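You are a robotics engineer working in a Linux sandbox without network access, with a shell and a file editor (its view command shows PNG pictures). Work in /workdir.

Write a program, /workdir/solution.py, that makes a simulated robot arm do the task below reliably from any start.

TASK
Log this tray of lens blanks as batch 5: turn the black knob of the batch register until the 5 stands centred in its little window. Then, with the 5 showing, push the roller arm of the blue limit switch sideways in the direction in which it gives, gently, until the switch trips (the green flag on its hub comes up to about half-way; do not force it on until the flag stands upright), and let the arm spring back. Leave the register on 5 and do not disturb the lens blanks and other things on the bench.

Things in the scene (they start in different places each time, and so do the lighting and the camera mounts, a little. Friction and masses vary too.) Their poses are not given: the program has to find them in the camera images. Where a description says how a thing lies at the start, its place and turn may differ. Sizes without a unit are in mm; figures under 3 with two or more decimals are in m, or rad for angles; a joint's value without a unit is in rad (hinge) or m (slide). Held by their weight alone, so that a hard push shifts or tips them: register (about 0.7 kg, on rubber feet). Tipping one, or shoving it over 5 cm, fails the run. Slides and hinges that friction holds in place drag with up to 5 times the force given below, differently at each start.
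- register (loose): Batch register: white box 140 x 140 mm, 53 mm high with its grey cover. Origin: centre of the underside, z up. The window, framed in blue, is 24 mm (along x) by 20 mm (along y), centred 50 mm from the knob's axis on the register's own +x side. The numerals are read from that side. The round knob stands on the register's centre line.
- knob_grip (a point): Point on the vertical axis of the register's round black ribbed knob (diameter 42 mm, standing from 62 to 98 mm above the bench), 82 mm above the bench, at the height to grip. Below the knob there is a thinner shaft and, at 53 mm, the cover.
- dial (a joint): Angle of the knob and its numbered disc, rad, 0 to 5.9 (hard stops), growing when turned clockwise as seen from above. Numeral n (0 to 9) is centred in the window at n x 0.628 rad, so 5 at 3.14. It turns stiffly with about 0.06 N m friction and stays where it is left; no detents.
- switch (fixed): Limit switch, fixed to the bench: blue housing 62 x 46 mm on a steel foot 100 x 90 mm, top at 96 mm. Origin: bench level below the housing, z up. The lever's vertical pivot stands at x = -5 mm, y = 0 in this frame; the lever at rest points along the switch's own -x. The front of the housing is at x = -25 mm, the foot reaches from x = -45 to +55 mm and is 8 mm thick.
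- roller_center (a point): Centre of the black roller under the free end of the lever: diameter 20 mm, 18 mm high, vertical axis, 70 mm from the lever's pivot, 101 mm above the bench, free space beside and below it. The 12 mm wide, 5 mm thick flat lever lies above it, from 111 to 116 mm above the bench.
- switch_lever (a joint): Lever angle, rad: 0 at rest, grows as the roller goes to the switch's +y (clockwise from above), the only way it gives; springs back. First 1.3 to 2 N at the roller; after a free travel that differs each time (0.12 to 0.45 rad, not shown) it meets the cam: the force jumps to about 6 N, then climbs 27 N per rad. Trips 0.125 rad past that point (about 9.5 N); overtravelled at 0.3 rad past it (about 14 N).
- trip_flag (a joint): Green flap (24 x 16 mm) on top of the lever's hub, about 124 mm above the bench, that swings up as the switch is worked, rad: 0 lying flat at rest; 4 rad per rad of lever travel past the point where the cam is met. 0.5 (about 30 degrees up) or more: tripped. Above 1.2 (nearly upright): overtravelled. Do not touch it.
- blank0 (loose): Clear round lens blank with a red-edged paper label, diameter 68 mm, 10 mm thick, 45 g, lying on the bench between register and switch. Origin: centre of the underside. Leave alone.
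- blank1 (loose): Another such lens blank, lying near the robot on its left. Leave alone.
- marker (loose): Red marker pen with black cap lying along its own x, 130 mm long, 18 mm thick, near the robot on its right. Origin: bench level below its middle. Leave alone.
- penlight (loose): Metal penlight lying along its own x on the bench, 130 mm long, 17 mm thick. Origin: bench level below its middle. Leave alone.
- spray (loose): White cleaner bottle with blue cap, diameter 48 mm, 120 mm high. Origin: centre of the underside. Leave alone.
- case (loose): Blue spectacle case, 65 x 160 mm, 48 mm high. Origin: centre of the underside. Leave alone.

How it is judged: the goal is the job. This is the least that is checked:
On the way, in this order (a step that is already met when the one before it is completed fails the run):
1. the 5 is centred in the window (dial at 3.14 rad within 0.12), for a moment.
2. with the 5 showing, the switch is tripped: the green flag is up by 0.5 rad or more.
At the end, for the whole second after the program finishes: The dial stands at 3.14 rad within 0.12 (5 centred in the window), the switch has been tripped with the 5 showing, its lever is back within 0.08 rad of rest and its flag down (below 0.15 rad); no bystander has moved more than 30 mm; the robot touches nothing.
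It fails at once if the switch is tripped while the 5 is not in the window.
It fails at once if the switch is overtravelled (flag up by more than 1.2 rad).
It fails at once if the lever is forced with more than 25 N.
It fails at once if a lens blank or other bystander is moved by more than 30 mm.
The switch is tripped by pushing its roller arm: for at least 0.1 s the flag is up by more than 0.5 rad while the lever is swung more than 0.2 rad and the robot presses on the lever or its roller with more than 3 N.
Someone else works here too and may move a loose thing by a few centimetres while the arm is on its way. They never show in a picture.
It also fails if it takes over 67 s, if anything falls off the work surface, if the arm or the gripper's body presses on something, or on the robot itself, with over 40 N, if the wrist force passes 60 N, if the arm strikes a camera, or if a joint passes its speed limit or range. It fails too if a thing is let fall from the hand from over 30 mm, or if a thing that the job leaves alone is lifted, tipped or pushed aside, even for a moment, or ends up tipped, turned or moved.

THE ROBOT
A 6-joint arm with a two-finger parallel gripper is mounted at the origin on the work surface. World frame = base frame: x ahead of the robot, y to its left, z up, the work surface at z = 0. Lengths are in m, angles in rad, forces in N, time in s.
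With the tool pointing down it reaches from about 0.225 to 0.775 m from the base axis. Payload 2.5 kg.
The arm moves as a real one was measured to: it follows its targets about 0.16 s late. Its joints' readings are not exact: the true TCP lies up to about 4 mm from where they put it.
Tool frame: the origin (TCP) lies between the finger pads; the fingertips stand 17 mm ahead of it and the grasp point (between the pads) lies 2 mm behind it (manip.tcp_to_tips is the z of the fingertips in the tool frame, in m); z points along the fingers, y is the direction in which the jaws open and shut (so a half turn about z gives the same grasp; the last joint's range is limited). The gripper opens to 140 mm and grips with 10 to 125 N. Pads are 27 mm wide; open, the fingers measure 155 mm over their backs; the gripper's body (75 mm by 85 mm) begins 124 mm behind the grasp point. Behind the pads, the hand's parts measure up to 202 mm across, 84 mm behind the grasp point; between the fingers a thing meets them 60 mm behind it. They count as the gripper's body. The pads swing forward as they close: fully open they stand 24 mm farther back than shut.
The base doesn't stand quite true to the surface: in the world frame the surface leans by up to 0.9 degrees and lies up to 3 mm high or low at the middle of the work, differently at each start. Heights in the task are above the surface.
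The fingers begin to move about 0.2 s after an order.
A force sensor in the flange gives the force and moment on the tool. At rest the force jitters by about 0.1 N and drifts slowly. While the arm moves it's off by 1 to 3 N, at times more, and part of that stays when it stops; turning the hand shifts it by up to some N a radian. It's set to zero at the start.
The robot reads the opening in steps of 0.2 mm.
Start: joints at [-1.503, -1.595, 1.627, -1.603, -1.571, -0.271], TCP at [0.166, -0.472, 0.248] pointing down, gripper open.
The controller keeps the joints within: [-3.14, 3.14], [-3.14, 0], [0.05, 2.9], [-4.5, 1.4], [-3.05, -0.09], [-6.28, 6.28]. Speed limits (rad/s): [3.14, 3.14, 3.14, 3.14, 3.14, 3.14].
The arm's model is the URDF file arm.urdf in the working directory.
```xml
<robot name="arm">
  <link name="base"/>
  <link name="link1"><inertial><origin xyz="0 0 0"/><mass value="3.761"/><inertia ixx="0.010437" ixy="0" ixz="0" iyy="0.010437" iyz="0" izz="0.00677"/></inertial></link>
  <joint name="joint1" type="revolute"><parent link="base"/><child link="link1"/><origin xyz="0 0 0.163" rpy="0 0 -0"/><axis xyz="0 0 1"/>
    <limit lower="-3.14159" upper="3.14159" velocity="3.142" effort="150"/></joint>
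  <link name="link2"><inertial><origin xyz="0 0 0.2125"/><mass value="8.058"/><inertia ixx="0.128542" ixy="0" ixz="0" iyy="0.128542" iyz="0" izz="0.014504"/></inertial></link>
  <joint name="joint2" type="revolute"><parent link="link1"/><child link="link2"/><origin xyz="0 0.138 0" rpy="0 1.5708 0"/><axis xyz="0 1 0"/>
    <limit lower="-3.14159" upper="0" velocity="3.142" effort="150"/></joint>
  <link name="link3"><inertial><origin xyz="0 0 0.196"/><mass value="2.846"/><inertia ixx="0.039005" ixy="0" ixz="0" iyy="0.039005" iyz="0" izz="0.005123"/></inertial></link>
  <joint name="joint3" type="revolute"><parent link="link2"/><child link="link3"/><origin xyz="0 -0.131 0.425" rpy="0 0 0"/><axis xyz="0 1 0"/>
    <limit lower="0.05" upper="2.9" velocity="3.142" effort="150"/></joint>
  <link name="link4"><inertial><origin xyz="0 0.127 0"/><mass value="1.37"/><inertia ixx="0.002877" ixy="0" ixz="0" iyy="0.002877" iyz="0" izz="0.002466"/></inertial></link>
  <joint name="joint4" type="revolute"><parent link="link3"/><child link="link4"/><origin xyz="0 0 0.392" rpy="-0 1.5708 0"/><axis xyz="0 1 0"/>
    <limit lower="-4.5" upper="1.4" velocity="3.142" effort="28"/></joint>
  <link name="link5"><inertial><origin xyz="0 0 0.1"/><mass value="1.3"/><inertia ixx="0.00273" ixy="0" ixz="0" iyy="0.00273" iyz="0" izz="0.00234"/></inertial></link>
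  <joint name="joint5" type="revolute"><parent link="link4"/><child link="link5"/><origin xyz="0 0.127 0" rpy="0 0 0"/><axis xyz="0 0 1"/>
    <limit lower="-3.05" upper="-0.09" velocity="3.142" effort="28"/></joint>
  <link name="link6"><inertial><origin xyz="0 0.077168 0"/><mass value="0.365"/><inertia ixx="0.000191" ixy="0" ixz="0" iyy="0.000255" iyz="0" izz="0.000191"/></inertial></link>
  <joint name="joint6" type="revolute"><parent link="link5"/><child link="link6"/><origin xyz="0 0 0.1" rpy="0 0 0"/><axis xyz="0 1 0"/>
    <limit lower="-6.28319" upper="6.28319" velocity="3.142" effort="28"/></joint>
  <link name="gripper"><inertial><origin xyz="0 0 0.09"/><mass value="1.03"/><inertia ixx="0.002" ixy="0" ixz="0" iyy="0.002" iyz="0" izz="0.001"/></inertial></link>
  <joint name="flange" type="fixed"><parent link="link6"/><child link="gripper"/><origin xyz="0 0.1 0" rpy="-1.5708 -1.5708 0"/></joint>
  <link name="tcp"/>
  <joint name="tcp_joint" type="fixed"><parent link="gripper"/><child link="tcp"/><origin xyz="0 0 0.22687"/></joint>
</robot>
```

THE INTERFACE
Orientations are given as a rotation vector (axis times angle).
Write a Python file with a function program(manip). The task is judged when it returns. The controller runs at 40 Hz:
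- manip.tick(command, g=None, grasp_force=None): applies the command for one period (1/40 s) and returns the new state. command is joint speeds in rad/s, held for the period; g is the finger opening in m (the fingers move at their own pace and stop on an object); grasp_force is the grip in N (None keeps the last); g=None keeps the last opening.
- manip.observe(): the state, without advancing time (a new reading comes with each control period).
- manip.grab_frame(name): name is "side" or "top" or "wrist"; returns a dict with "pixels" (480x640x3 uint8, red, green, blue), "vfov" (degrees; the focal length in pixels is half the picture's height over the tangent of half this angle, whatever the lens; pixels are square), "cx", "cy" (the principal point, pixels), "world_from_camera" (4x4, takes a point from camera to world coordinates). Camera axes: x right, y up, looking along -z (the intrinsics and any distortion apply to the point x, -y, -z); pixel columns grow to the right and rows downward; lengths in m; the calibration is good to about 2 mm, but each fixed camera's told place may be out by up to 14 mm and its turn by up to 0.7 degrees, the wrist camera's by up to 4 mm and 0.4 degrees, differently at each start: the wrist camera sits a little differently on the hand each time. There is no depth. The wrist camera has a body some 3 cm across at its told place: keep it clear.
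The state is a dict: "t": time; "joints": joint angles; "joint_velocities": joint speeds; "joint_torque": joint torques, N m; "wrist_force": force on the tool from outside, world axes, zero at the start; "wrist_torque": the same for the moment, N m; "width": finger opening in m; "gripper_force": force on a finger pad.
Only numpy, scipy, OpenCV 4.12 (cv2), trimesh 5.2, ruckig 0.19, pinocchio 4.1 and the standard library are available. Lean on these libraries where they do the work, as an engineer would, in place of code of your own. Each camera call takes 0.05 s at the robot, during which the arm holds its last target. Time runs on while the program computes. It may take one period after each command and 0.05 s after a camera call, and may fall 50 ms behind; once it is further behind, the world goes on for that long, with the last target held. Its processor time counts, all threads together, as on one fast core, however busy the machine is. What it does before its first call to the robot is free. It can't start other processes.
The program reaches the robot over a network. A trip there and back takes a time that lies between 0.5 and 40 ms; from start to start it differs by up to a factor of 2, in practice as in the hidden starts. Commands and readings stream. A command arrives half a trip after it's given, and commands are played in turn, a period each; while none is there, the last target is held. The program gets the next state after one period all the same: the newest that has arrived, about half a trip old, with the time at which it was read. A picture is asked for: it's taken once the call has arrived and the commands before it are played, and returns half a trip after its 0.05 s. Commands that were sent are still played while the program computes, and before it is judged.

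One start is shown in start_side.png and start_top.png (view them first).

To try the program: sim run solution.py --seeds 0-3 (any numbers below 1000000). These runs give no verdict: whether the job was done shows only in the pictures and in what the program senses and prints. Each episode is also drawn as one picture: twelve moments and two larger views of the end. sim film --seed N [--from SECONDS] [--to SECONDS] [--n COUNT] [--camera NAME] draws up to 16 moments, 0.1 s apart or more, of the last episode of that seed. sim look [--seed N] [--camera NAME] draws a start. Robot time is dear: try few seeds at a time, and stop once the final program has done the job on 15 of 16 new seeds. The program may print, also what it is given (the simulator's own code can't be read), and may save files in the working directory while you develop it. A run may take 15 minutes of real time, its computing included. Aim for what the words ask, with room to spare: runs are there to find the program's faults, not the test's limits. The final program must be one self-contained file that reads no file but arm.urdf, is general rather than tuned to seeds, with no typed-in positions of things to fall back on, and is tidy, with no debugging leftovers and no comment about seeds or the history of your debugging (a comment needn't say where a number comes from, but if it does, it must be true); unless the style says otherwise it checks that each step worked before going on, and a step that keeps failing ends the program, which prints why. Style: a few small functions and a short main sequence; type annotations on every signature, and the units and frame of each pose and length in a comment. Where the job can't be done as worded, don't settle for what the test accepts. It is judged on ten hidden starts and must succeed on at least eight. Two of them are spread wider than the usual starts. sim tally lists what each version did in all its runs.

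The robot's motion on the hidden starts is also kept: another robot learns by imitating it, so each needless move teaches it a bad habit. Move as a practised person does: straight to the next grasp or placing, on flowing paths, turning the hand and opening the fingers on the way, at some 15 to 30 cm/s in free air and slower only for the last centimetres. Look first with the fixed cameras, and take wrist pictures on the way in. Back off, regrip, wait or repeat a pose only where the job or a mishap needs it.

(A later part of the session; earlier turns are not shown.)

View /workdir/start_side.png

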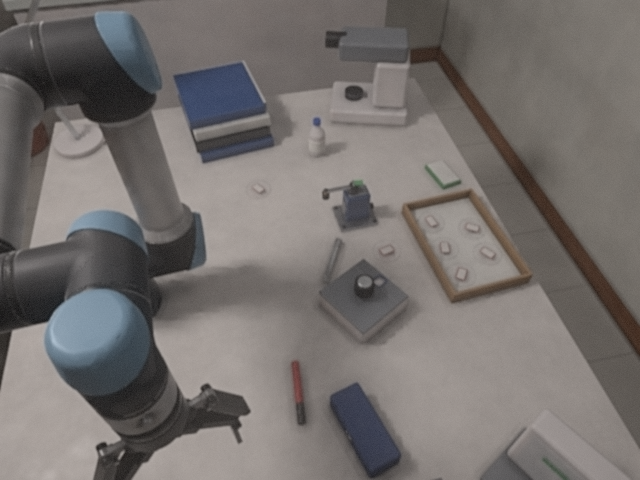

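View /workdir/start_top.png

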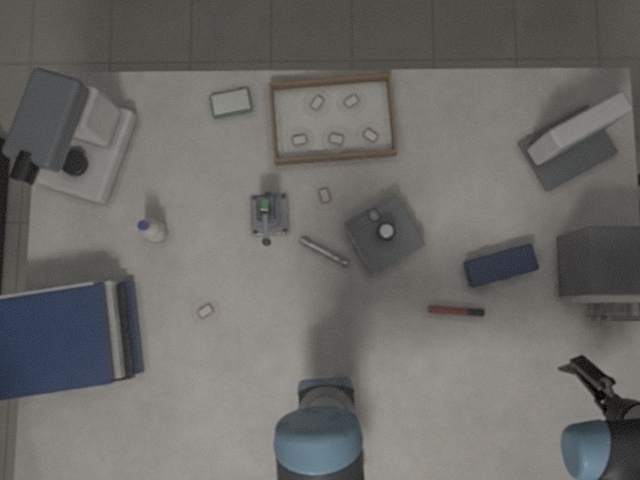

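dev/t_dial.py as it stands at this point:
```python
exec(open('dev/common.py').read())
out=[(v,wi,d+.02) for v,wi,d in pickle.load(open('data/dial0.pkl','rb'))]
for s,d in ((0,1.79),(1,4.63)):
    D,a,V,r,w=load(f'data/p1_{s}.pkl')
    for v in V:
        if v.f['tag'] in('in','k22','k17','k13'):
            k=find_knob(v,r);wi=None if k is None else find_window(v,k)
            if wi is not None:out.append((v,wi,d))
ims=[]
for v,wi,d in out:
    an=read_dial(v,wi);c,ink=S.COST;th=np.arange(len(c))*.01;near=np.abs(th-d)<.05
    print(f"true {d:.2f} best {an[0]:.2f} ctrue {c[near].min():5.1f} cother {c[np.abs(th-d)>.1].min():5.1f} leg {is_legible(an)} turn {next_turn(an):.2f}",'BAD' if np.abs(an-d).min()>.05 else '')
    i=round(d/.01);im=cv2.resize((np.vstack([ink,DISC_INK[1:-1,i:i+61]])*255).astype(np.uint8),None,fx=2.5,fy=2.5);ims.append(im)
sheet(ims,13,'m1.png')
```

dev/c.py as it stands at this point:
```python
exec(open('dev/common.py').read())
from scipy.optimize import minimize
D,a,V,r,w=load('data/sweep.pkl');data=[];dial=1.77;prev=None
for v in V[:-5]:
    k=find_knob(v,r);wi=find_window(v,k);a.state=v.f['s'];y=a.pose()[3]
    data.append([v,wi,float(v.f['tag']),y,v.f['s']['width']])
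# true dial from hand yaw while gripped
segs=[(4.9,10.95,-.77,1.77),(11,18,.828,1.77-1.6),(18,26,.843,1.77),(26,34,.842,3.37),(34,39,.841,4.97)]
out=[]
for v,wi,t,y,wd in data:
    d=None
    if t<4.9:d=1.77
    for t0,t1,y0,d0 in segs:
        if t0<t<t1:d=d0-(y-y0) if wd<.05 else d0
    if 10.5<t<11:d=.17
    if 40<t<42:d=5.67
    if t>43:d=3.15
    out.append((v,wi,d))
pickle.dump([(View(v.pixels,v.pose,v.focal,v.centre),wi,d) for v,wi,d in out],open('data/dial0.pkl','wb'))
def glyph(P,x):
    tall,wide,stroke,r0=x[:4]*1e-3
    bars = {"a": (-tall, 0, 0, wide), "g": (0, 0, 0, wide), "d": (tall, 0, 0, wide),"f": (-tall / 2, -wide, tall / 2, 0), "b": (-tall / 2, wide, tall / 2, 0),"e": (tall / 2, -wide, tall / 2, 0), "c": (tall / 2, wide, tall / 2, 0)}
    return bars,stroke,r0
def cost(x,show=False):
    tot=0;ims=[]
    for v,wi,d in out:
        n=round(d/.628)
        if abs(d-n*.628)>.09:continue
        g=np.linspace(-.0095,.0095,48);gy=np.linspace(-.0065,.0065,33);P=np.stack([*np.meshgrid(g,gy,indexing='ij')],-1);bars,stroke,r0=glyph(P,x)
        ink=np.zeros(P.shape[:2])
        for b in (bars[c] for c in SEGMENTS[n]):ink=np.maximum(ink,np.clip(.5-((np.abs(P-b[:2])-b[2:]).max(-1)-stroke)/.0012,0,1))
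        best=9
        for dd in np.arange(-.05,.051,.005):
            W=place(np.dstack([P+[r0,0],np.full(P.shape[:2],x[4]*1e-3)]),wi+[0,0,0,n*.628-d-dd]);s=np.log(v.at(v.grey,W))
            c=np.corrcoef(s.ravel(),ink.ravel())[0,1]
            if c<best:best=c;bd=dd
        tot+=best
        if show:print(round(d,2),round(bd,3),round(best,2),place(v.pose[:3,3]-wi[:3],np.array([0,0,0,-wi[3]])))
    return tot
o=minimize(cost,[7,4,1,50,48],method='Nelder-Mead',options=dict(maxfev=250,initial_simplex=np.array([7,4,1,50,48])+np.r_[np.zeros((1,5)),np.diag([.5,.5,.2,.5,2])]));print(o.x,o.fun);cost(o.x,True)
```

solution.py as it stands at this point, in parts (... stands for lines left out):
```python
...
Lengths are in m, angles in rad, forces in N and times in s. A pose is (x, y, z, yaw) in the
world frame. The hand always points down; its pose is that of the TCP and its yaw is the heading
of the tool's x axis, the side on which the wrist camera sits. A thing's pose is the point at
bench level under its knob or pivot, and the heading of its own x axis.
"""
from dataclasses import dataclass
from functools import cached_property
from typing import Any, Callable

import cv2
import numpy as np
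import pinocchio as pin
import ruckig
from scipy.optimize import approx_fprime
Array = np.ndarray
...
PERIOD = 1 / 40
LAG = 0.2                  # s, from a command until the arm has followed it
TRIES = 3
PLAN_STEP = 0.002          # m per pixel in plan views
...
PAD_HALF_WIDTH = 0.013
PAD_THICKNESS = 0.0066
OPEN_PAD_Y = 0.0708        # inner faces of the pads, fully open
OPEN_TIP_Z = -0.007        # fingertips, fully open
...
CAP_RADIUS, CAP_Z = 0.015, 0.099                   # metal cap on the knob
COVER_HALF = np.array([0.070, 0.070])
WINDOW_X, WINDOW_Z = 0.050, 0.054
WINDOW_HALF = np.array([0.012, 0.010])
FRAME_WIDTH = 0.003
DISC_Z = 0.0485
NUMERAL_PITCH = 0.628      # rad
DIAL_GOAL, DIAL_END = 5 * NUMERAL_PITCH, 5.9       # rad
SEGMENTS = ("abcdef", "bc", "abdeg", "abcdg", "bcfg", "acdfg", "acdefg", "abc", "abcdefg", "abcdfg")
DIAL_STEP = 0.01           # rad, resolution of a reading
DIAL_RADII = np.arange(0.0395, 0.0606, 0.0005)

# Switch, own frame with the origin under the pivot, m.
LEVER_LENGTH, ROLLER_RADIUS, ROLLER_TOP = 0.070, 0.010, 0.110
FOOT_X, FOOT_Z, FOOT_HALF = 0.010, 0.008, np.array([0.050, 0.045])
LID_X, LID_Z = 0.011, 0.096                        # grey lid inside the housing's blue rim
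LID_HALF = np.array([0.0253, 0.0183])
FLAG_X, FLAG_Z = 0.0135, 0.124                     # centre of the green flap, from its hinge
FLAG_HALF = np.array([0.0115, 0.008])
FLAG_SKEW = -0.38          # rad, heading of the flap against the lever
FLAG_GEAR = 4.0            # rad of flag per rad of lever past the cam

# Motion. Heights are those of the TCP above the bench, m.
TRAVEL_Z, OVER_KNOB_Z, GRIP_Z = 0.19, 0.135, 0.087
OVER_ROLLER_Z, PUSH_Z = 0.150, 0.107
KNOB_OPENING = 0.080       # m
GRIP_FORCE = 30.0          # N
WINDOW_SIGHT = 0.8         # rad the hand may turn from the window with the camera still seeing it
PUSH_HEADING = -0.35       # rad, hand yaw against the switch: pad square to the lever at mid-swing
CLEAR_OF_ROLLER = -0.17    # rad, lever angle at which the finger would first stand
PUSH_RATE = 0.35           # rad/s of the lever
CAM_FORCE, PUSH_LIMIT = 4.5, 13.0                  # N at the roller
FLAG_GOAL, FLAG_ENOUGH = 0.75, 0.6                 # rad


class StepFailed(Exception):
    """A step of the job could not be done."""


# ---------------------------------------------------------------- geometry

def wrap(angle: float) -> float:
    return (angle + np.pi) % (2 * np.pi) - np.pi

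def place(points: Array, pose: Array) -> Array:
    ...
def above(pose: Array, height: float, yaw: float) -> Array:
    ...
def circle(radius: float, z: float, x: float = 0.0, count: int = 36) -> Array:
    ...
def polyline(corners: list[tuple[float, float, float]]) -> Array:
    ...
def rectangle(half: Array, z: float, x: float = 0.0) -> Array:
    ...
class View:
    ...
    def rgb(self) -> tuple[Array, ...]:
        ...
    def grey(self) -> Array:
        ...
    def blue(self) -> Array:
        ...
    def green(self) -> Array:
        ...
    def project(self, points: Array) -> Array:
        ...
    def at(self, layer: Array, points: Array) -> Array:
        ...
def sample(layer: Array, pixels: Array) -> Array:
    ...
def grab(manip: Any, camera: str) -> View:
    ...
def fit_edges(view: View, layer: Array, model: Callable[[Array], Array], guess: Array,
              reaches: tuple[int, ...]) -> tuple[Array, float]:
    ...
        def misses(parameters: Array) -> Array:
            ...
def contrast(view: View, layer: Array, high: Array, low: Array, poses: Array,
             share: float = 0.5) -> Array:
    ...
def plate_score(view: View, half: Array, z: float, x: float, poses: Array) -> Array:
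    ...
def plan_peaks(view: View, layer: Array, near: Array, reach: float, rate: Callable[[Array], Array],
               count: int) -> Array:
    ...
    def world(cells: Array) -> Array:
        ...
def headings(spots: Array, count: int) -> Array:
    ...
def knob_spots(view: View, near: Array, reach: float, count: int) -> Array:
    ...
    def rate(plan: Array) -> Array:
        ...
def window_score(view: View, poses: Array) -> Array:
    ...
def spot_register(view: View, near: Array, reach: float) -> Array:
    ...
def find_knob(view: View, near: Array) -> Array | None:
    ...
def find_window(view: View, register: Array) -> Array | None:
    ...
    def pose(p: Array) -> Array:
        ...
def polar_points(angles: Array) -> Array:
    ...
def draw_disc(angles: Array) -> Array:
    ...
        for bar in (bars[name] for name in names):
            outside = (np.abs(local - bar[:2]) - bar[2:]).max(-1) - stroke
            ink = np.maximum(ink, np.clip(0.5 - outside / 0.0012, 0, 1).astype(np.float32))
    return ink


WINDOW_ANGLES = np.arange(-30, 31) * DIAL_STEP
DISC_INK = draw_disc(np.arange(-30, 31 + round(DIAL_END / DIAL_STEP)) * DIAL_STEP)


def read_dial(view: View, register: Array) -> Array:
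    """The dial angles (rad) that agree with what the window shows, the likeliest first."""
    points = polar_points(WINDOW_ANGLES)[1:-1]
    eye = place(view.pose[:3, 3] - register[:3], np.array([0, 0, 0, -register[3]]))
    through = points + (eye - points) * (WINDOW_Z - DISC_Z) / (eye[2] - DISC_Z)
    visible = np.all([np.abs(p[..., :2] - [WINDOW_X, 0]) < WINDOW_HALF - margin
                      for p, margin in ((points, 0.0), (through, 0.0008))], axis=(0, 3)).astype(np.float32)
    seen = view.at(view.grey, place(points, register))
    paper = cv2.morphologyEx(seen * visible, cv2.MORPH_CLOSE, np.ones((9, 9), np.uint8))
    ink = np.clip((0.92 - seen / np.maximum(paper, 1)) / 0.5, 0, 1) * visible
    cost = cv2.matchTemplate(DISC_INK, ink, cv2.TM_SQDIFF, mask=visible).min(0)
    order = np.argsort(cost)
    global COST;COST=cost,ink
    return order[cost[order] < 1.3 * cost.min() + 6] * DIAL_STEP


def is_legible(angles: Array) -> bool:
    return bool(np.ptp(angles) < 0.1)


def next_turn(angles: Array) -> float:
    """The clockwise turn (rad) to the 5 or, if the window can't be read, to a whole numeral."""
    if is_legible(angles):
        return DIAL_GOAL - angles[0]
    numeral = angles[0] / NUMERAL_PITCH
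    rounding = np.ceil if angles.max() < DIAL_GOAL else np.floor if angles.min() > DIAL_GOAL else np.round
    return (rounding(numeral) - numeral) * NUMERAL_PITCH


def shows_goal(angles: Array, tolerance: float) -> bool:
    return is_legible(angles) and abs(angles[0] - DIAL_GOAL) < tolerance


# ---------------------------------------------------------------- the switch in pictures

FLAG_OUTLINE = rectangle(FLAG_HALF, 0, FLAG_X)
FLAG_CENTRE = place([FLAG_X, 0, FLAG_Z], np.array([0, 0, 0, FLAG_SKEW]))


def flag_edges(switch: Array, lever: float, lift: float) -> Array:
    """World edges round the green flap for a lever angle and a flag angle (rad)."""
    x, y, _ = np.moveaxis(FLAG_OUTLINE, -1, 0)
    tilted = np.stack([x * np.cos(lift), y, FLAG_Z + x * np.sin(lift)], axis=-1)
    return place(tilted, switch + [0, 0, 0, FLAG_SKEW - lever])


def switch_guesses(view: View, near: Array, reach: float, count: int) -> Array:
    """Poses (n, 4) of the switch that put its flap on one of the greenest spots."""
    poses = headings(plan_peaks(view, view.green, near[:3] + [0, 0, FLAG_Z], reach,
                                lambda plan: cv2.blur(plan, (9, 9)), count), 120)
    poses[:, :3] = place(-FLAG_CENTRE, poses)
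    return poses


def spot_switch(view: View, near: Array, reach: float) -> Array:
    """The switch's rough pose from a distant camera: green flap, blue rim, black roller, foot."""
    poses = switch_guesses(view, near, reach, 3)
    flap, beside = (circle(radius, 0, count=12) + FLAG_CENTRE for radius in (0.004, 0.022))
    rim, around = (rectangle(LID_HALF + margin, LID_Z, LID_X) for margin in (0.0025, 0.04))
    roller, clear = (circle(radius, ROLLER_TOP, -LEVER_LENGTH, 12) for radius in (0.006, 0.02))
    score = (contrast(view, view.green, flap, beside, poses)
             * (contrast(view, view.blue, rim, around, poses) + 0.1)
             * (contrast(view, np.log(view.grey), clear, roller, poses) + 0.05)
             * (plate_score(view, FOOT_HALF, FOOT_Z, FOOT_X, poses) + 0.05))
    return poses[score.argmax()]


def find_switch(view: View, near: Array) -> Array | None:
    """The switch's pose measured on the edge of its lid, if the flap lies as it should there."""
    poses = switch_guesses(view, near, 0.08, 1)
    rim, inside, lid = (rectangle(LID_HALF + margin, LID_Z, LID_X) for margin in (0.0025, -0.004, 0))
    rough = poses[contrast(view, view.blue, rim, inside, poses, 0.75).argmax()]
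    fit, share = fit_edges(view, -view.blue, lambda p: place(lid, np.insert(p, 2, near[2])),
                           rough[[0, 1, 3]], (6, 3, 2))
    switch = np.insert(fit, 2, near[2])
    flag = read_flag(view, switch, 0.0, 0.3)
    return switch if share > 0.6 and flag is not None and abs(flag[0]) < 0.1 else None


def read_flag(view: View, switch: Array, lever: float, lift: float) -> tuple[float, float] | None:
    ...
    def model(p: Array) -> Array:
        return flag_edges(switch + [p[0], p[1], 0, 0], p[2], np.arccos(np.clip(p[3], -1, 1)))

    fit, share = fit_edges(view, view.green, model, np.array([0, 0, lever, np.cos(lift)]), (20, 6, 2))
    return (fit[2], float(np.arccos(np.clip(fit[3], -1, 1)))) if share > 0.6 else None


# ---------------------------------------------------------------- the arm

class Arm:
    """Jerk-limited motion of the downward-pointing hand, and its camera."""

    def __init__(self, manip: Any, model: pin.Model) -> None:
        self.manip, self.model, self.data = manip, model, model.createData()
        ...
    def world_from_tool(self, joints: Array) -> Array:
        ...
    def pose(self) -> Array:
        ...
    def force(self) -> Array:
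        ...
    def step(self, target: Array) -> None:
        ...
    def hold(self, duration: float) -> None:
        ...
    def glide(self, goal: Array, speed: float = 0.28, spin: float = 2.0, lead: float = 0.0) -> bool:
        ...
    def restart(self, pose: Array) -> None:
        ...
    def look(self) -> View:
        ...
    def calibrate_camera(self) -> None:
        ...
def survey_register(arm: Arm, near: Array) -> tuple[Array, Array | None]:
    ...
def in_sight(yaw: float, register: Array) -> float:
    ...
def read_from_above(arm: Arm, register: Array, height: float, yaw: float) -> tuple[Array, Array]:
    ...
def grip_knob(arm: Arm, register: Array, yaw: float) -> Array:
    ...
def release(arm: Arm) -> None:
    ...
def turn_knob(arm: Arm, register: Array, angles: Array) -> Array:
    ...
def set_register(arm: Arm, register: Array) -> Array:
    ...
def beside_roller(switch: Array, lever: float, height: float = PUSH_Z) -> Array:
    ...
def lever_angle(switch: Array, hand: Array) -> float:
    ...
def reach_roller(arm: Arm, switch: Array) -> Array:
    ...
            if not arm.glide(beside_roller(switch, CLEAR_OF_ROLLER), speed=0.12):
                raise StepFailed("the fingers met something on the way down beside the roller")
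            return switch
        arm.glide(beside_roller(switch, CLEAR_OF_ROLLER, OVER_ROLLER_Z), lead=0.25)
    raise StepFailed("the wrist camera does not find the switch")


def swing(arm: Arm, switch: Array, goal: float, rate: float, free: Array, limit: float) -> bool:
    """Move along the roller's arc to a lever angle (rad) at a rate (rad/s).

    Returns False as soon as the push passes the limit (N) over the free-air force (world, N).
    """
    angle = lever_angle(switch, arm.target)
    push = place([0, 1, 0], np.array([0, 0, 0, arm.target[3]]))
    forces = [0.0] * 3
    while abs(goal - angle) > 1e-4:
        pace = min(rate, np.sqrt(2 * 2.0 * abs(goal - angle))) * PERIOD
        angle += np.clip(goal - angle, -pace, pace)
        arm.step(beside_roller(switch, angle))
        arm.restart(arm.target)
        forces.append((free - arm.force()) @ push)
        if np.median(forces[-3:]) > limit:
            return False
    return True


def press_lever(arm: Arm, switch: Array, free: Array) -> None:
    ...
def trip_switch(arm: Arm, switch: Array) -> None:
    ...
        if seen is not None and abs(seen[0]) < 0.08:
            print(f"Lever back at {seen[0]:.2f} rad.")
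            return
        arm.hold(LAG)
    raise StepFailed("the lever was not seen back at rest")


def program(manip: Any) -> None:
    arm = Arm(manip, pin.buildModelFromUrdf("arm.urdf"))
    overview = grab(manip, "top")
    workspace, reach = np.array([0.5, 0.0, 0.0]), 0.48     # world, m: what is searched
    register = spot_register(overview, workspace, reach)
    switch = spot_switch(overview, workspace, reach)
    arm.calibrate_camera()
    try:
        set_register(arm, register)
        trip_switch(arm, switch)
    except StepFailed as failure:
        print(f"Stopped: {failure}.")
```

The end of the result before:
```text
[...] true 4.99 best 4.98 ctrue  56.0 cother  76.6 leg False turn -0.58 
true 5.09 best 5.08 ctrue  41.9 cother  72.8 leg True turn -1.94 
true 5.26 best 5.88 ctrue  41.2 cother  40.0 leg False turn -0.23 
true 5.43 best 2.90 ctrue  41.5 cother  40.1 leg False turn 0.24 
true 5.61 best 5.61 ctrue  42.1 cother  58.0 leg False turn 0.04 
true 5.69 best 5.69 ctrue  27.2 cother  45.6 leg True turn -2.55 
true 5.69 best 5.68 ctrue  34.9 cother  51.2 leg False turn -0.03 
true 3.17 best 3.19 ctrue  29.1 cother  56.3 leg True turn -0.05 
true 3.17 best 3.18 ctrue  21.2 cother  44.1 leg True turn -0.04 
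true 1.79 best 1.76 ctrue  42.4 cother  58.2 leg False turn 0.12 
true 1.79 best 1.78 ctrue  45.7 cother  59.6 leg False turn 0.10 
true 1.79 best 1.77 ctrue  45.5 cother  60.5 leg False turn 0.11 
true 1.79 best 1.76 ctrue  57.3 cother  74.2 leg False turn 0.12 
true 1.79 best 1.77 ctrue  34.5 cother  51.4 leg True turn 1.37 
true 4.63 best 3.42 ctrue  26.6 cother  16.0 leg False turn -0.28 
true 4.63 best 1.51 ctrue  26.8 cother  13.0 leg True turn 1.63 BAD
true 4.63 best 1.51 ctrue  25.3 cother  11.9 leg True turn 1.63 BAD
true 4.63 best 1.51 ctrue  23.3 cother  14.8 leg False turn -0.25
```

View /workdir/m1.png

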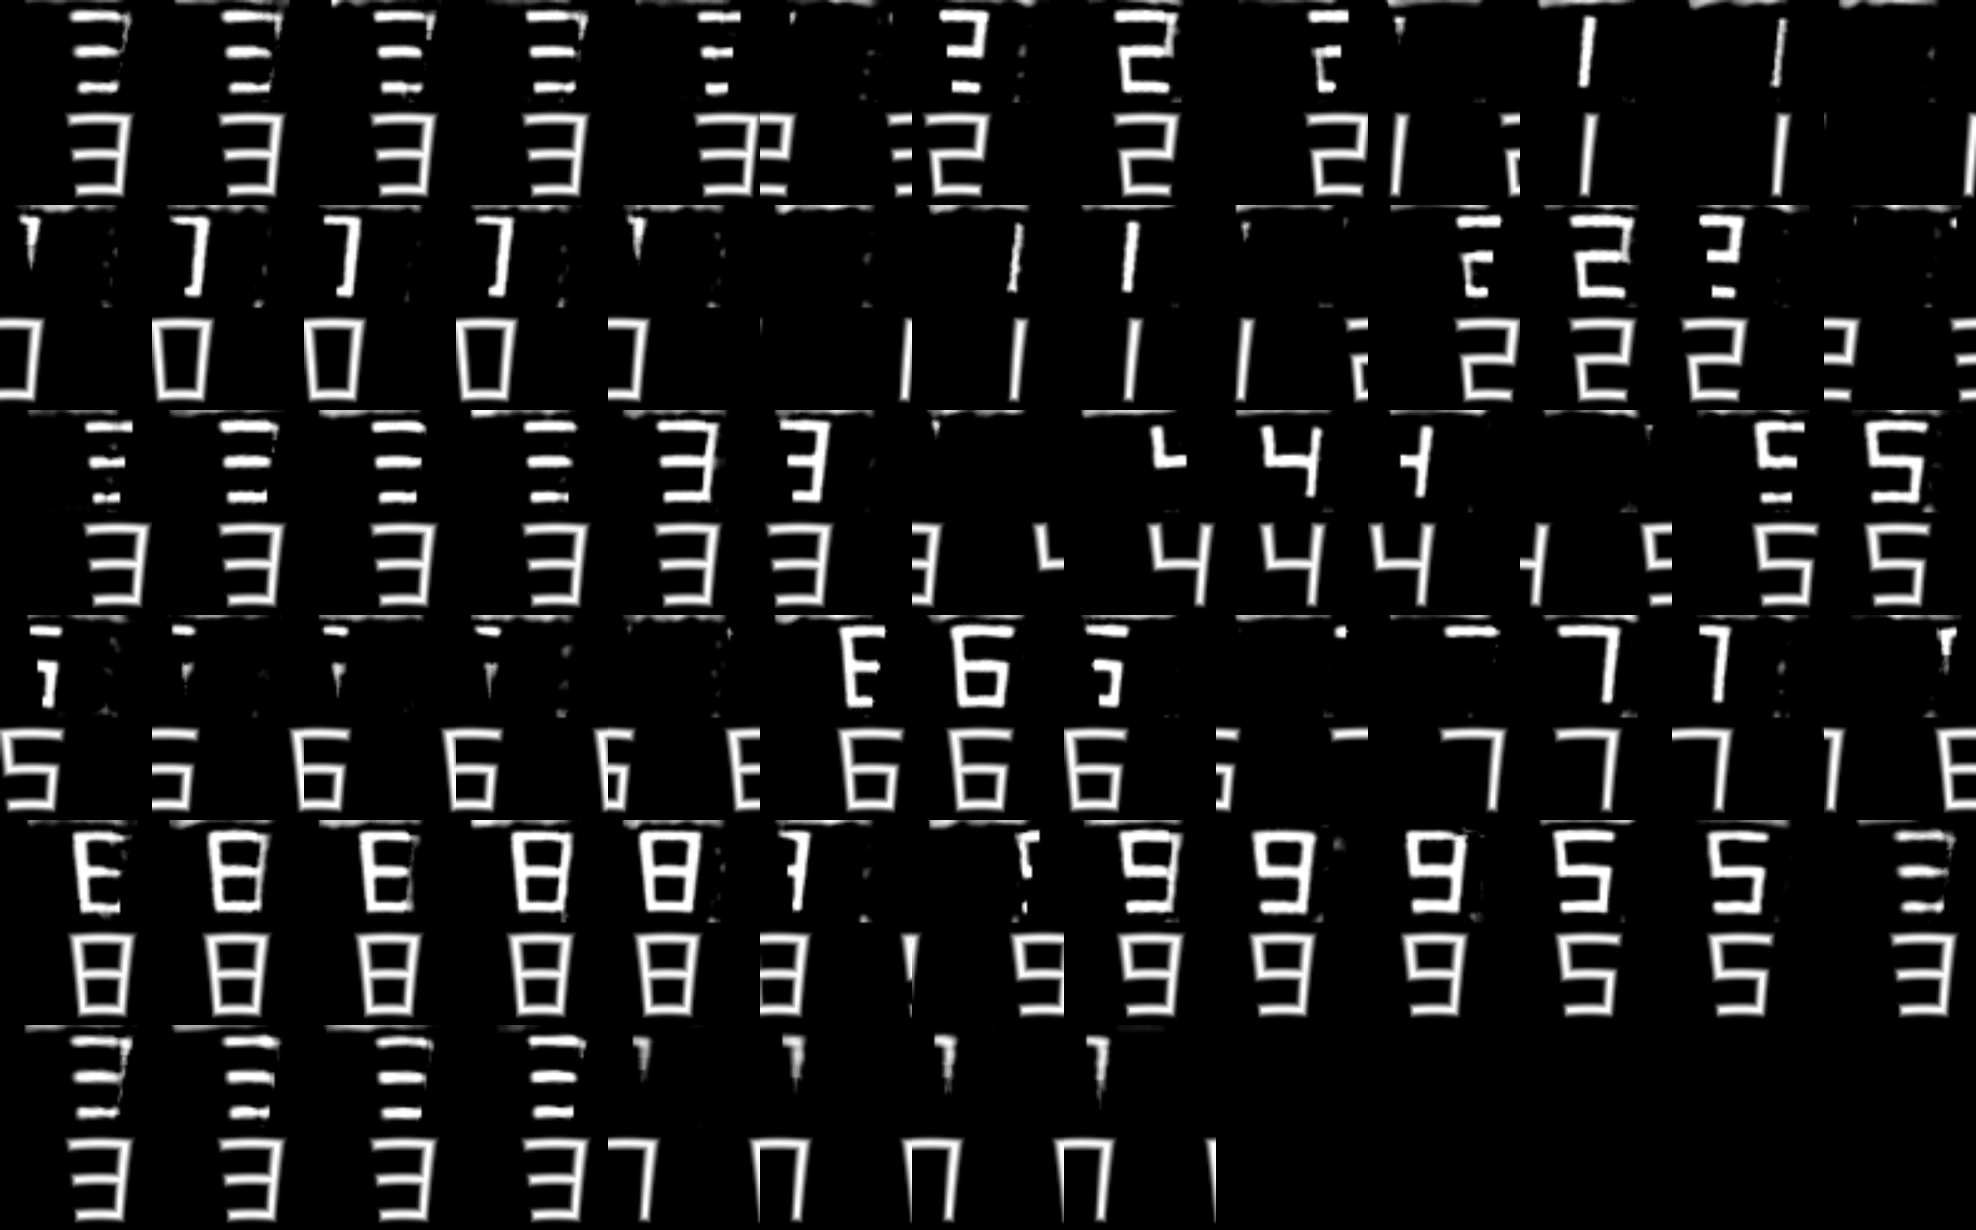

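```bash
cd /workdir; python - <<'E'
s=open('solution.py').read()
s=s.replace("DIAL_RADII = np.arange(0.0395, 0.0606, 0.0005)","DIAL_RADII = np.arange(0.0405, 0.0596, 0.0005)")
a=s.index('    seen = view.at(view.grey, place(points, register))');b=s.index('def is_legible')
s=s[:a]+'''    seen = view.at(view.grey, place(points, register))
    level = seen / np.percentile(seen[visible > 0], 90)
    ridge = level / np.maximum(cv2.morphologyEx(level * visible, cv2.MORPH_CLOSE, np.ones((9, 9))), 0.01)
    surely_ink = np.clip(np.maximum((0.8 - ridge) / 0.25, (0.3 - level) / 0.1), 0, 1)
    surely_paper = np.clip(np.minimum((level - 0.5) / 0.2, (ridge - 0.7) / 0.2), 0, 1)
    cost = sum(cv2.matchTemplate(drawn, np.float32(against * visible), cv2.TM_CCORR)
               for drawn, against in ((DISC_INK, surely_paper), (DISC_PAPER, surely_ink))).min(0)
    order = np.argsort(cost)
    global COST;COST=cost,(.5+.5*surely_ink-.5*surely_paper)*visible
    return order[cost[order] < 1.5 * cost.min() + 8] * DIAL_STEP


'''+s[b:]
s=s.replace("* DIAL_STEP)\n\n\ndef read_dial","* DIAL_STEP)\nDISC_PAPER = 1 - cv2.dilate(DISC_INK, np.ones((3, 3)))\n\n\ndef read_dial")
open('solution.py','w').write(s)
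E
python dev/t_dial.py
```

View /workdir/m1.png

```text
true 1.79 best 1.78 ctrue  14.6 cother  48.8 leg True turn 1.36 
true 1.79 best 1.78 ctrue  15.0 cother  48.6 leg True turn 1.36 
true 1.79 best 1.78 ctrue  15.3 cother  49.7 leg True turn 1.36 
true 1.79 best 1.78 ctrue  15.1 cother  49.5 leg True turn 1.36 
true 1.71 best 1.70 ctrue  10.8 cother  41.3 leg True turn 1.44 
true 1.55 best 4.06 ctrue   6.1 cother   5.6 leg False turn -0.29 
true 1.38 best 1.38 ctrue  21.1 cother  50.1 leg True turn 1.76 
true 1.23 best 1.23 ctrue  24.5 cother  82.6 leg True turn 1.91 
true 1.07 best 1.06 ctrue  11.4 cother  26.8 leg True turn 2.08 
true 0.90 best 2.80 ctrue   6.3 cother   6.0 leg False turn -0.29 
true 0.75 best 0.76 ctrue  28.4 cother  77.5 leg True turn 2.38 
true 0.59 best 0.59 ctrue  14.8 cother  34.0 leg True turn 2.55 
true 0.43 best 0.42 ctrue   5.1 cother   5.2 leg False turn 0.21 
true 0.26 best 1.53 ctrue  14.6 cother  11.8 leg False turn -0.27 
true 0.19 best 0.20 ctrue  22.8 cother  25.5 leg False turn -0.20 
true 0.19 best 0.20 ctrue  18.1 cother  20.8 leg False turn -0.20 
true 0.19 best 0.20 ctrue  25.2 cother  29.0 leg False turn -0.20 
true 0.27 best 1.54 ctrue  10.6 cother   8.3 leg False turn -0.28 
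true 0.43 best 0.37 ctrue   7.9 cother   9.2 leg False turn 0.26 
true 0.60 best 0.60 ctrue  25.0 cother  50.3 leg True turn 2.54 
true 0.75 best 0.76 ctrue  21.8 cother  72.1 leg True turn 2.38 
true 0.91 best 1.56 ctrue   3.8 cother   3.7 leg False turn -0.30 
true 1.08 best 1.08 ctrue  15.9 cother  30.6 leg False turn 0.18 
true 1.23 best 1.23 ctrue  25.5 cother  82.7 leg True turn 1.91 
true 1.39 best 1.40 ctrue  19.3 cother  49.5 leg True turn 1.74 
true 1.55 best 3.45 ctrue   2.2 cother   2.0 leg False turn -0.31 
true 1.72 best 1.72 ctrue  13.3 cother  43.7 leg True turn 1.42 
true 1.79 best 1.79 ctrue  16.5 cother  49.7 leg True turn 1.35 
true 1.79 best 1.79 ctrue  20.5 cother  53.0 leg True turn 1.35 
true 1.79 best 1.79 ctrue  18.9 cother  50.1 leg True turn 1.35 
true 1.87 best 1.87 ctrue  29.9 cother  64.4 leg True turn 1.27 
true 2.03 best 2.04 ctrue  19.0 cother  19.1 leg False turn -0.16 
true 2.20 best 3.46 ctrue   1.4 cother   1.2 leg False turn 0.31 
true 2.35 best 2.34 ctrue  17.4 cother  53.0 leg True turn 0.80 
true 2.51 best 2.51 ctrue  46.0 cother 154.2 leg True turn 0.63 
true 2.68 best 2.68 ctrue  25.4 cother  49.5 leg True turn 0.46 
true 2.83 best 0.51 ctrue   4.2 cother   2.1 leg False turn 0.12 
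true 2.99 best 5.50 ctrue  14.6 cother  14.2 leg False turn 0.15 
true 3.15 best 3.16 ctrue  29.2 cother  61.6 leg True turn -0.02 
true 3.32 best 3.33 ctrue  15.0 cother  15.2 leg False turn -0.19 
true 3.39 best 4.03 ctrue   5.2 cother   4.8 leg False turn -0.26 
true 3.39 best 4.03 ctrue   9.5 cother   9.4 leg False turn -0.26 
true 3.39 best 3.40 ctrue  15.1 cother  15.3 leg False turn -0.26 
true 3.47 best 0.52 ctrue   5.6 cother   5.6 leg False turn 0.11 
true 3.63 best 4.88 ctrue  23.7 cother  23.7 leg False turn -0.48 
true 3.80 best 3.79 ctrue  36.9 cother  66.5 leg True turn -0.65 
true 3.95 best 3.95 ctrue  15.6 cother  15.7 leg False turn -0.18 
true 4.11 best 4.11 ctrue   1.9 cother   2.1 leg False turn 0.29 
true 4.28 best 4.27 ctrue   6.5 cother  47.0 leg True turn -1.13 
true 4.43 best 4.43 ctrue  22.4 cother  93.6 leg True turn -1.29 
true 4.59 best 0.20 ctrue  23.1 cother  19.7 leg False turn -0.20 
true 4.75 best 3.49 ctrue   3.9 cother   2.6 leg False turn 0.28 
true 4.92 best 4.91 ctrue  21.4 cother  48.0 leg True turn -1.77 
true 4.99 best 4.98 ctrue  27.5 cother  50.8 leg True turn -1.84 
true 4.99 best 4.98 ctrue  26.1 cother  31.6 leg False turn -0.58 
true 4.99 best 4.98 ctrue  36.1 cother  65.7 leg True turn -1.84 
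true 5.09 best 5.08 ctrue  40.5 cother  71.8 leg True turn -1.94 
true 5.26 best 5.26 ctrue  16.3 cother  16.3 leg False turn -0.24 
true 5.43 best 5.41 ctrue  15.2 cother  15.4 leg False turn 0.24 
true 5.61 best 5.61 ctrue  25.4 cother  48.6 leg True turn -2.47 
true 5.69 best 5.69 ctrue  34.8 cother  58.9 leg False turn -0.04 
true 5.69 best 5.68 ctrue  54.3 cother  78.6 leg False turn -0.03 
true 3.17 best 3.19 ctrue  28.9 cother  61.0 leg True turn -0.05 
true 3.17 best 3.18 ctrue  27.5 cother  56.0 leg True turn -0.04 
true 1.79 best 1.78 ctrue  15.6 cother  50.0 leg True turn 1.36 
true 1.79 best 1.78 ctrue  16.9 cother  51.1 leg True turn 1.36 
true 1.79 best 1.78 ctrue  17.3 cother  50.4 leg True turn 1.36 
true 1.79 best 1.78 ctrue  24.1 cother  59.1 leg True turn 1.36 
true 1.79 best 1.78 ctrue  15.7 cother  47.0 leg True turn 1.36 
true 4.63 best 1.52 ctrue  13.5 cother  13.0 leg False turn -0.26 
true 4.63 best 1.51 ctrue  14.6 cother  13.8 leg False turn -0.25 
true 4.63 best 1.51 ctrue  13.7 cother  13.1 leg False turn -0.25 
true 4.63 best 0.25 ctrue  15.6 cother  13.6 leg False turn -0.25
```

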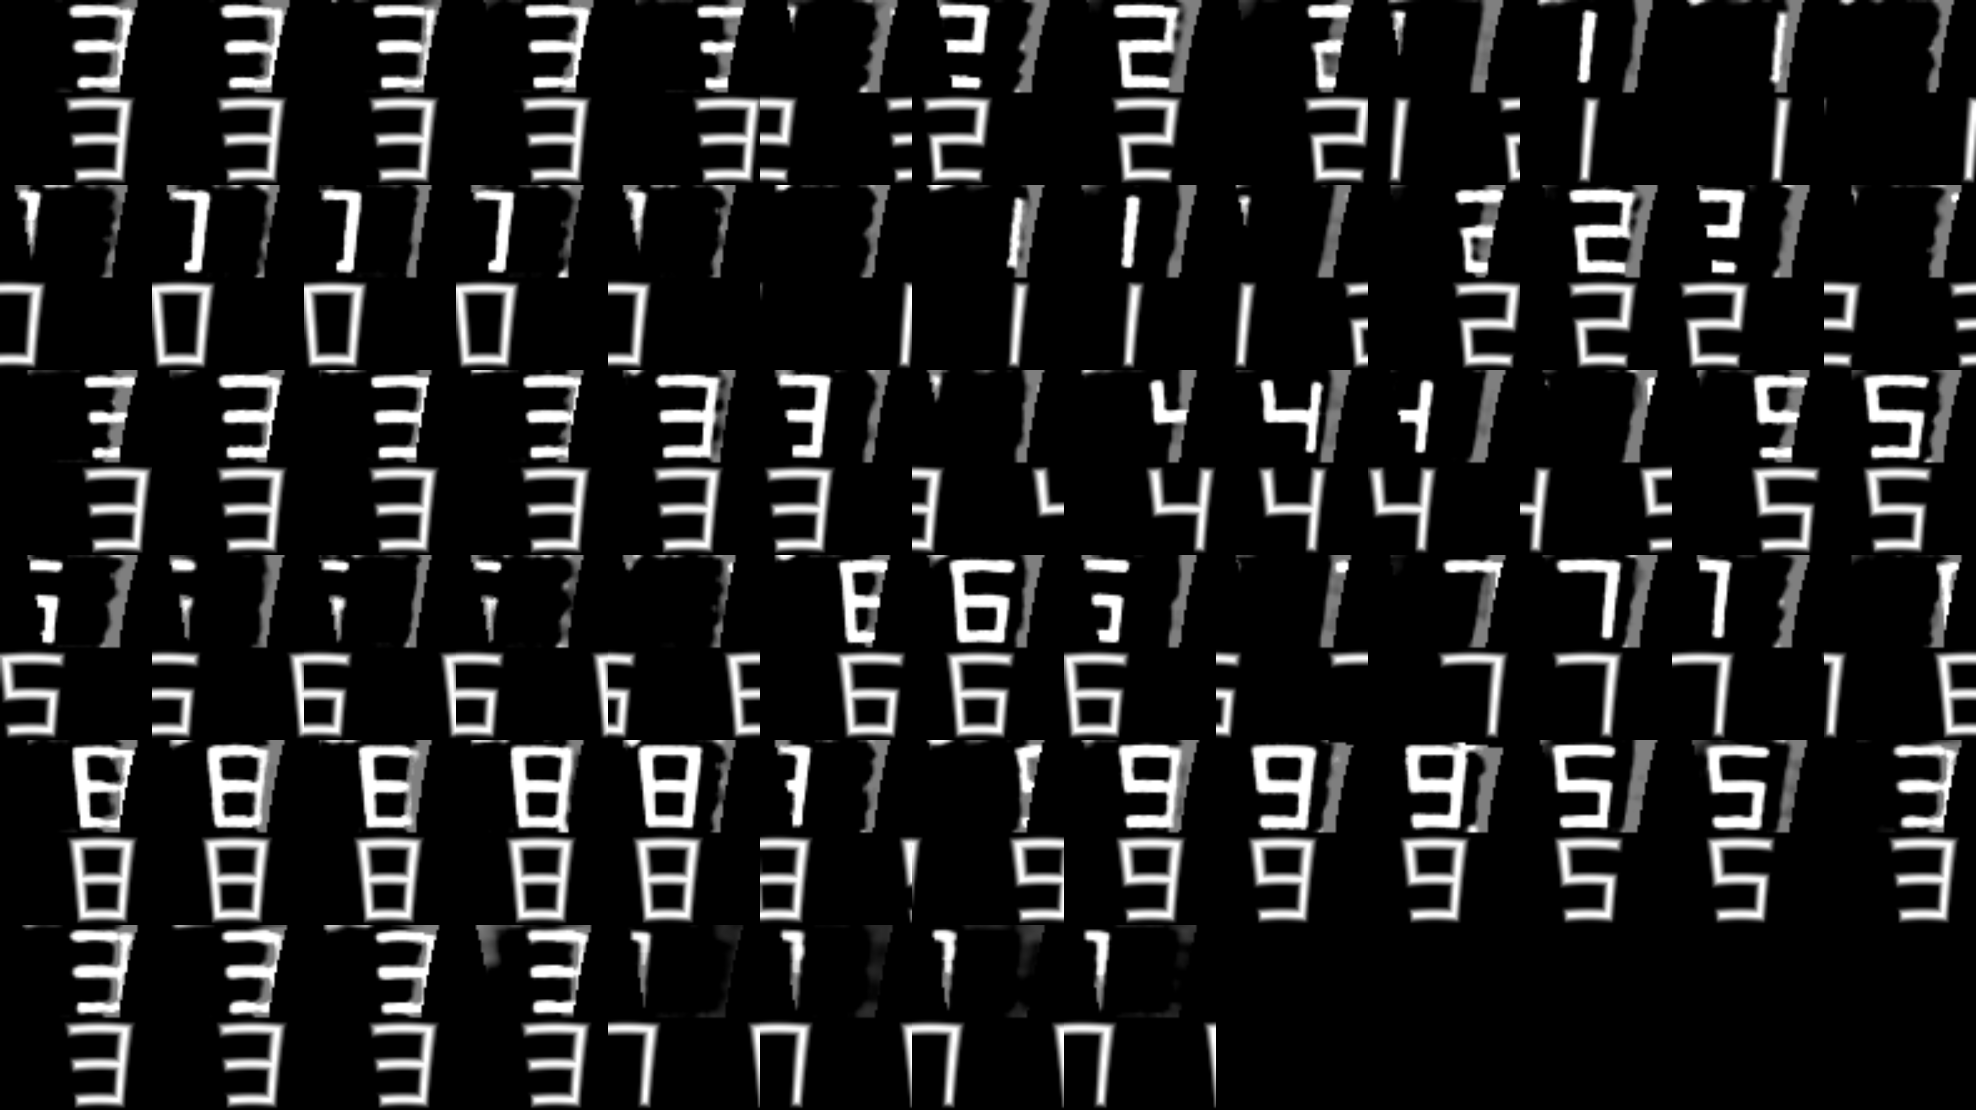

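```bash
cd /workdir; python - <<'E'
s=open('solution.py').read()
s=s.replace("    global COST;COST=cost,(.5+.5*surely_ink-.5*surely_paper)*visible\n","").replace("1.5 * cost.min() + 8]","1.1 * cost.min() + 11]")
a=s.index('    numeral = angles[0] / NUMERAL_PITCH');b=s.index('def shows_goal')
s=s[:a]+'''    turns = np.r_[-63:-9, 10:64] * DIAL_STEP
    ends = angles + turns[:, None]
    off_centre = np.abs(ends - NUMERAL_PITCH * np.round(ends / NUMERAL_PITCH)).mean(1)
    travel = np.abs(turns) + np.abs(DIAL_GOAL - ends).mean(1)
    past_stop = (np.maximum(-ends, 0) + np.maximum(ends - DIAL_END, 0)).max(1)
    return float(turns[np.argmin(5 * off_centre + travel + 20 * past_stop)])


'''+s[b:]
a=s.index('FLAG_OUTLINE =');b=s.index('def switch_guesses')
s=s[:a]+'''FLAG_CENTRE = place([FLAG_LENGTH / 2, 0, FLAG_Z], np.array([0, 0, 0, FLAG_SKEW]))


def roller_score(view: View, poses: Array) -> Array:
    """For each pose (n, 4) of the lever: how well the black roller shows."""
    roller, clear = (circle(radius, ROLLER_TOP, -LEVER_LENGTH, 12) for radius in (0.006, 0.02))
    return contrast(view, np.log(view.grey), clear, roller, poses)


'''+s[b:]
s=s.replace("""    roller, clear = (circle(radius, ROLLER_TOP, -LEVER_LENGTH, 12) for radius in (0.006, 0.02))
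    score =""","    score =").replace("(contrast(view, np.log(view.grey), clear, roller, poses) + 0.05)","(roller_score(view, poses) + 0.05)")
a=s.index('    fit, share = fit_edges(view, -view.blue');b=s.index('# ---------------------------------------------------------------- the arm')
s=s[:a]+'''    switch, share = fit_edges(view, -view.blue, lambda pose: place(lid, pose), rough, (6, 3, 2))
    found = share > 0.6 and abs(switch[2]) < 0.02 and read_flag(view, switch, 0.0) is not None
    return switch if found else None


def read_flag(view: View, switch: Array, expected: float) -> float | None:
    """How far the flag is up (rad), from its foreshortening; coarse below some 0.4 rad."""
    def outline(p: Array) -> Array:
        """p is a small shift (x, y) and turn of the hinge, and the flap's reach over the bench."""
        rise = np.sqrt(max(FLAG_LENGTH ** 2 - p[3] ** 2, 0))
        hinge, tip = (HINGE_RADIUS, FLAG_Z), (p[3] + FLAG_HALF_THICKNESS * rise / FLAG_LENGTH, FLAG_Z + rise)
        corners = ((hinge, -1), (tip, -1), (tip, 1), (hinge, 1), (hinge, -1))
        edges = polyline([(x, side * FLAG_HALF_WIDTH, z) for (x, z), side in corners])
        return place(edges, switch + [p[0], p[1], 0, FLAG_SKEW + p[2]])

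    guess = np.array([0, 0, 0, FLAG_LENGTH * np.cos(max(expected, 0.3))])
    fit, share = fit_edges(view, view.green, outline, guess, (20, 6, 2))
    if share < 0.6 or np.hypot(fit[0], fit[1]) > 0.005:
        return None
    return float(np.arccos(np.clip(fit[3] / FLAG_LENGTH, 0, 1)))


def read_lever(view: View, switch: Array) -> float:
    """The lever's angle (rad), from where the roller shows."""
    angles = np.arange(-0.2, 0.7, 0.01)
    return float(angles[roller_score(view, switch - np.outer(angles, [0, 0, 0, 1])).argmax()])


'''+s[b:]
a=s.index('FLAG_X, FLAG_Z =');b=s.index('# Motion.')
s=s[:a]+'''FLAG_Z, HINGE_RADIUS = 0.124, 0.002                # the green flap is hinged over the pivot
FLAG_LENGTH, FLAG_HALF_WIDTH, FLAG_HALF_THICKNESS = 0.025, 0.0085, 0.001
FLAG_SKEW = -0.38          # rad, heading of the flap against the housing

'''+s[b:]
a=s.index('CLEAR_OF_ROLLER =');b=s.index('\n\nclass StepFailed')
s=s[:a]+'''CLEAR_OF_ROLLER = -0.13    # rad along the roller's arc, where the fingers come down
LAST_CAM = 0.62            # rad along the arc, by which the cam must have been felt
PUSH_RATE = 0.35           # rad/s along the arc
CAM_JUMP, PUSH_LIMIT = 3.0, 10.0                   # N over the force of the lever's free travel
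FLAG_GEAR = 3.2            # rad of flag per rad of arc: the switch's 4, less the give of arm and pads
FLAG_GOAL, FLAG_ENOUGH = 0.78, 0.62                # rad
'''+s[b:]
a=s.index('def swing(');b=s.index('def program(')
s=s[:a]+'''def swing(arm: Arm, switch: Array, goal: float, rate: float) -> Iterator[float]:
    """Move along the roller's arc to an angle (rad) at a rate (rad/s).

    Yields the push on the roller (N, with the sensor's offset in it) after each period.
    """
    angle = lever_angle(switch, arm.target)
    forwards = place([0, 1, 0], np.array([0, 0, 0, arm.target[3]]))
    while abs(goal - angle) > 1e-4:
        pace = min(rate, 2 * np.sqrt(abs(goal - angle))) * PERIOD
        angle += np.clip(goal - angle, -pace, pace)
        arm.step(beside_roller(switch, angle))
        arm.restart(arm.target)
        yield -arm.force() @ forwards


def feel_for_cam(arm: Arm, switch: Array) -> float | None:
    """Push until the force jumps; gives the push (N) that was felt during the free travel."""
    pushes: list[float] = []
    for push in swing(arm, switch, LAST_CAM, PUSH_RATE):
        pushes.append(push)
        now = np.median(pushes[-3:])
        if lever_angle(switch, arm.pose()) > 0.11 and now - np.median(pushes[-16:-6]) > CAM_JUMP:
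            return float(np.median(pushes[-16:-6]))
        if now - np.median(pushes[:8]) > PUSH_LIMIT:
            break
    return None


def press_lever(arm: Arm, switch: Array) -> bool:
    """Push the roller to the cam by feel, then on until the flag is seen half-way up."""
    free_travel = feel_for_cam(arm, switch)
    if free_travel is None:
        return False
    goal = lever_angle(switch, arm.pose()) + FLAG_GOAL / FLAG_GEAR
    for _ in range(2 * TRIES):
        for push in swing(arm, switch, goal, PUSH_RATE):
            if push - free_travel > PUSH_LIMIT:
                break
        arm.hold(LAG)
        lift = read_flag(arm.look(), switch, FLAG_GOAL)
        if lift is not None and lift > FLAG_ENOUGH:
            print(f"Switch tripped: flag up by {lift:.2f} rad.")
            return True
        if lift is not None:
            goal = lever_angle(switch, arm.target) + (FLAG_GOAL - max(lift, 0.3)) / FLAG_GEAR
    return False


def let_go_of_lever(arm: Arm, switch: Array) -> None:
    """Let the spring bring the lever back with the fingers, lift the hand and check the lever."""
    for _ in swing(arm, switch, CLEAR_OF_ROLLER, 3 * PUSH_RATE):
        pass
    arm.glide(beside_roller(switch, 2 * CLEAR_OF_ROLLER, TRAVEL_Z))
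    for _ in range(TRIES):
        angle = read_lever(arm.look(), switch)
        if abs(angle) < 0.08:
            print(f"Lever back at {angle:.2f} rad.")
            return
        arm.hold(LAG)
    raise StepFailed("the lever was not seen back at rest")


def trip_switch(arm: Arm, switch: Array) -> None:
    for _ in range(TRIES):
        switch = reach_roller(arm, switch)
        tripped = press_lever(arm, switch)
        let_go_of_lever(arm, switch)
        if tripped:
            return
    raise StepFailed("the switch's cam was not felt or its flag was not seen to come up")


'''+s[b:]
s=s.replace("import Any, Callable","import Any, Callable, Iterator")
open('solution.py','w').write(s)
E
cat > dev/c.py <<'E'
exec(open('dev/common.py').read())
D,a,V,r,w=load('data/sweep.pkl')
for v in V[-5:]:
    s=find_switch(v,w);s0=find_switch(V[-4],w);print(s,read_flag(v,s0,.78),read_lever(v,s0))
for k in (0,1):
    D,a,V,r,w=load(f'data/p1_{k}.pkl')
    for v in V[-5:]:
        s=find_switch(v,w);print(s,None if s is None else (read_flag(v,s,.78),read_lever(v,s)))
for v,wi,d in pickle.load(open('data/dial0.pkl','rb')):
    an=read_dial(v,wi)
    if not is_legible(an):print(round(d+.02,2),round(next_turn(an),2),round((d+.02+next_turn(an))/.628,2),end=' | ')
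E
python dev/c.py
```

```text
[ 0.521  -0.0741  0.001  -0.0072] 0.21257791397415637 -0.04999999999999988
[ 0.5219 -0.0744  0.0037 -0.0108] 0.09158218799545305 -0.0699999999999999
[ 0.5214 -0.0748  0.0029 -0.0058] 0.26733178047076767 0.2700000000000004
[ 0.5213 -0.0746  0.0023 -0.0112] 0.34506890470469637 0.31000000000000044
[ 0.5212 -0.0747  0.0028 -0.0075] 0.4365093113253696 0.34000000000000047
None None
[ 0.5187 -0.0748 -0.0009 -0.001 ] (None, -0.2)
[ 0.5206 -0.0736  0.0033 -0.0099] (0.19354055057386552, 0.030000000000000193)
[ 0.5214 -0.0738  0.001  -0.0087] (0.0, -0.04999999999999988)
[ 0.522  -0.0743  0.0022 -0.0094] (0.0, -0.03999999999999987)
None None
[ 0.5982  0.3209 -0.0016 -0.2941] (0.0, -0.04999999999999988)
[ 0.5967  0.3203 -0.0036 -0.2912] (0.0, 0.05000000000000021)
[ 0.5963  0.3202 -0.0014 -0.2909] (0.18399360587948863, -0.04999999999999988)
[ 0.5969  0.3195 -0.001  -0.2888] (0.23588969278896363, -0.01999999999999985)
1.55 0.3 2.94 | 0.9 0.33 1.97 | 0.43 0.26 1.09 | 0.26 0.35 0.98 | 0.19 -0.2 -0.02 | 0.19 -0.2 -0.02 | 0.19 -0.2 -0.02 | 0.27 0.34 0.97 | 0.43 0.26 1.1 | 0.91 0.3 1.93 | 1.55 0.29 2.94 | 2.03 -0.15 3.0 | 2.2 0.28 3.95 | 2.83 0.29 4.96 | 2.99 0.15 5.0 | 3.32 -0.19 4.98 | 3.39 -0.26 4.98 | 3.39 -0.26 4.98 | 3.39 -0.26 4.98 | 3.47 0.27 5.96 | 3.63 -0.49 5.01 | 3.95 -0.18 6.0 | 4.11 0.28 6.99 | 4.59 -0.2 6.99 | 4.75 -0.35 7.01 | 4.99 -0.58 7.02 | 5.26 -0.23 8.01 | 5.43 -0.38 8.04 |
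```

```bash
cd /workdir; python - <<'E'
s=open('solution.py').read()
s=s.replace("""    angles = np.arange(-0.2, 0.7, 0.01)
    return float(angles[roller_score(view, switch - np.outer(angles, [0, 0, 0, 1])).argmax()])""","""    angles = np.arange(-0.2, 0.7, 0.01)
    score = roller_score(view, switch - np.outer(angles, [0, 0, 0, 1]))
    return float(np.median(angles[score > 0.6 * score.max()]))""")
open('solution.py','w').write(s)
E
python dev/c.py | head -15
cat > dev/go.sh <<'E'
cd /workdir; cat solution.py dev/rec.py > dev/run.py; sim run dev/run.py --seeds $1
E
rm data/run_*; bash dev/go.sh 1-4
```

```text
[ 0.521  -0.0741  0.001  -0.0072] 0.21257791397415637 -0.004999999999999838
[ 0.5219 -0.0744  0.0037 -0.0108] 0.09158218799545305 -0.08499999999999991
[ 0.5214 -0.0748  0.0029 -0.0058] 0.26733178047076767 0.30500000000000044
[ 0.5213 -0.0746  0.0023 -0.0112] 0.34506890470469637 0.33000000000000046
[ 0.5212 -0.0747  0.0028 -0.0075] 0.4365093113253696 0.32500000000000046
None None
[ 0.5187 -0.0748 -0.0009 -0.001 ] (None, 0.24500000000000038)
[ 0.5206 -0.0736  0.0033 -0.0099] (0.19354055057386552, 0.005000000000000171)
[ 0.5214 -0.0738  0.001  -0.0087] (0.0, -0.034999999999999865)
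[ 0.522  -0.0743  0.0022 -0.0094] (0.0, -0.03999999999999987)
None None
[ 0.5982  0.3209 -0.0016 -0.2941] (0.0, -0.01999999999999985)
[ 0.5967  0.3203 -0.0036 -0.2912] (0.0, 0.02500000000000019)
[ 0.5963  0.3202 -0.0014 -0.2909] (0.18399360587948863, -0.004999999999999838)
[ 0.5969  0.3195 -0.001  -0.2888] (0.23588969278896363, 0.010000000000000175)
seed 1: ran (20.12 s, 0.09 s of it while the program computed)
  peaks (forces smoothed over 0.04 s; joint_speed as a share of its limit): {'wrist_N': 11.51, 'joint_speed': 0.63}
  printed:
    Register set: dial at 3.14 rad.
    Switch tripped: flag up by 0.63 rad.
    Lever back at 0.00 rad.
    KEY 315862
seed 2: ran (16.55 s, 0.13 s of it while the program computed)
  peaks (forces smoothed over 0.04 s; joint_speed as a share of its limit): {'wrist_N': 11.83, 'joint_speed': 0.61}
  printed:
    Register set: dial at 3.15 rad.
    Switch tripped: flag up by 0.72 rad.
    Lever back at 0.00 rad.
    KEY 313503
seed 3: ran (19.17 s, 0.06 s of it while the program computed)
  peaks (forces smoothed over 0.04 s; joint_speed as a share of its limit): {'wrist_N': 11.34, 'joint_speed': 0.63}
  printed:
    Register set: dial at 3.14 rad.
    Switch tripped: flag up by 0.66 rad.
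    Lever back at -0.01 rad.
    KEY 308592
seed 4: ran (17.17 s, 0.09 s of it while the program computed)
  peaks (forces smoothed over 0.04 s; joint_speed as a share of its limit): {'wrist_N': 12.71, 'joint_speed': 0.62}
  printed:
    Register set: dial at 3.09 rad.
    Switch tripped: flag up by 0.65 rad.
    Lever back at 0.01 rad.
    KEY 313591
seed 1 drawn, picture: /workdir/pics/film_9_1.png
seed 2 drawn, picture: /workdir/pics/film_9_2.png
seed 3 drawn, picture: /workdir/pics/film_9_3.png
seed 4 drawn, picture: /workdir/pics/film_9_4.png
4 run
```

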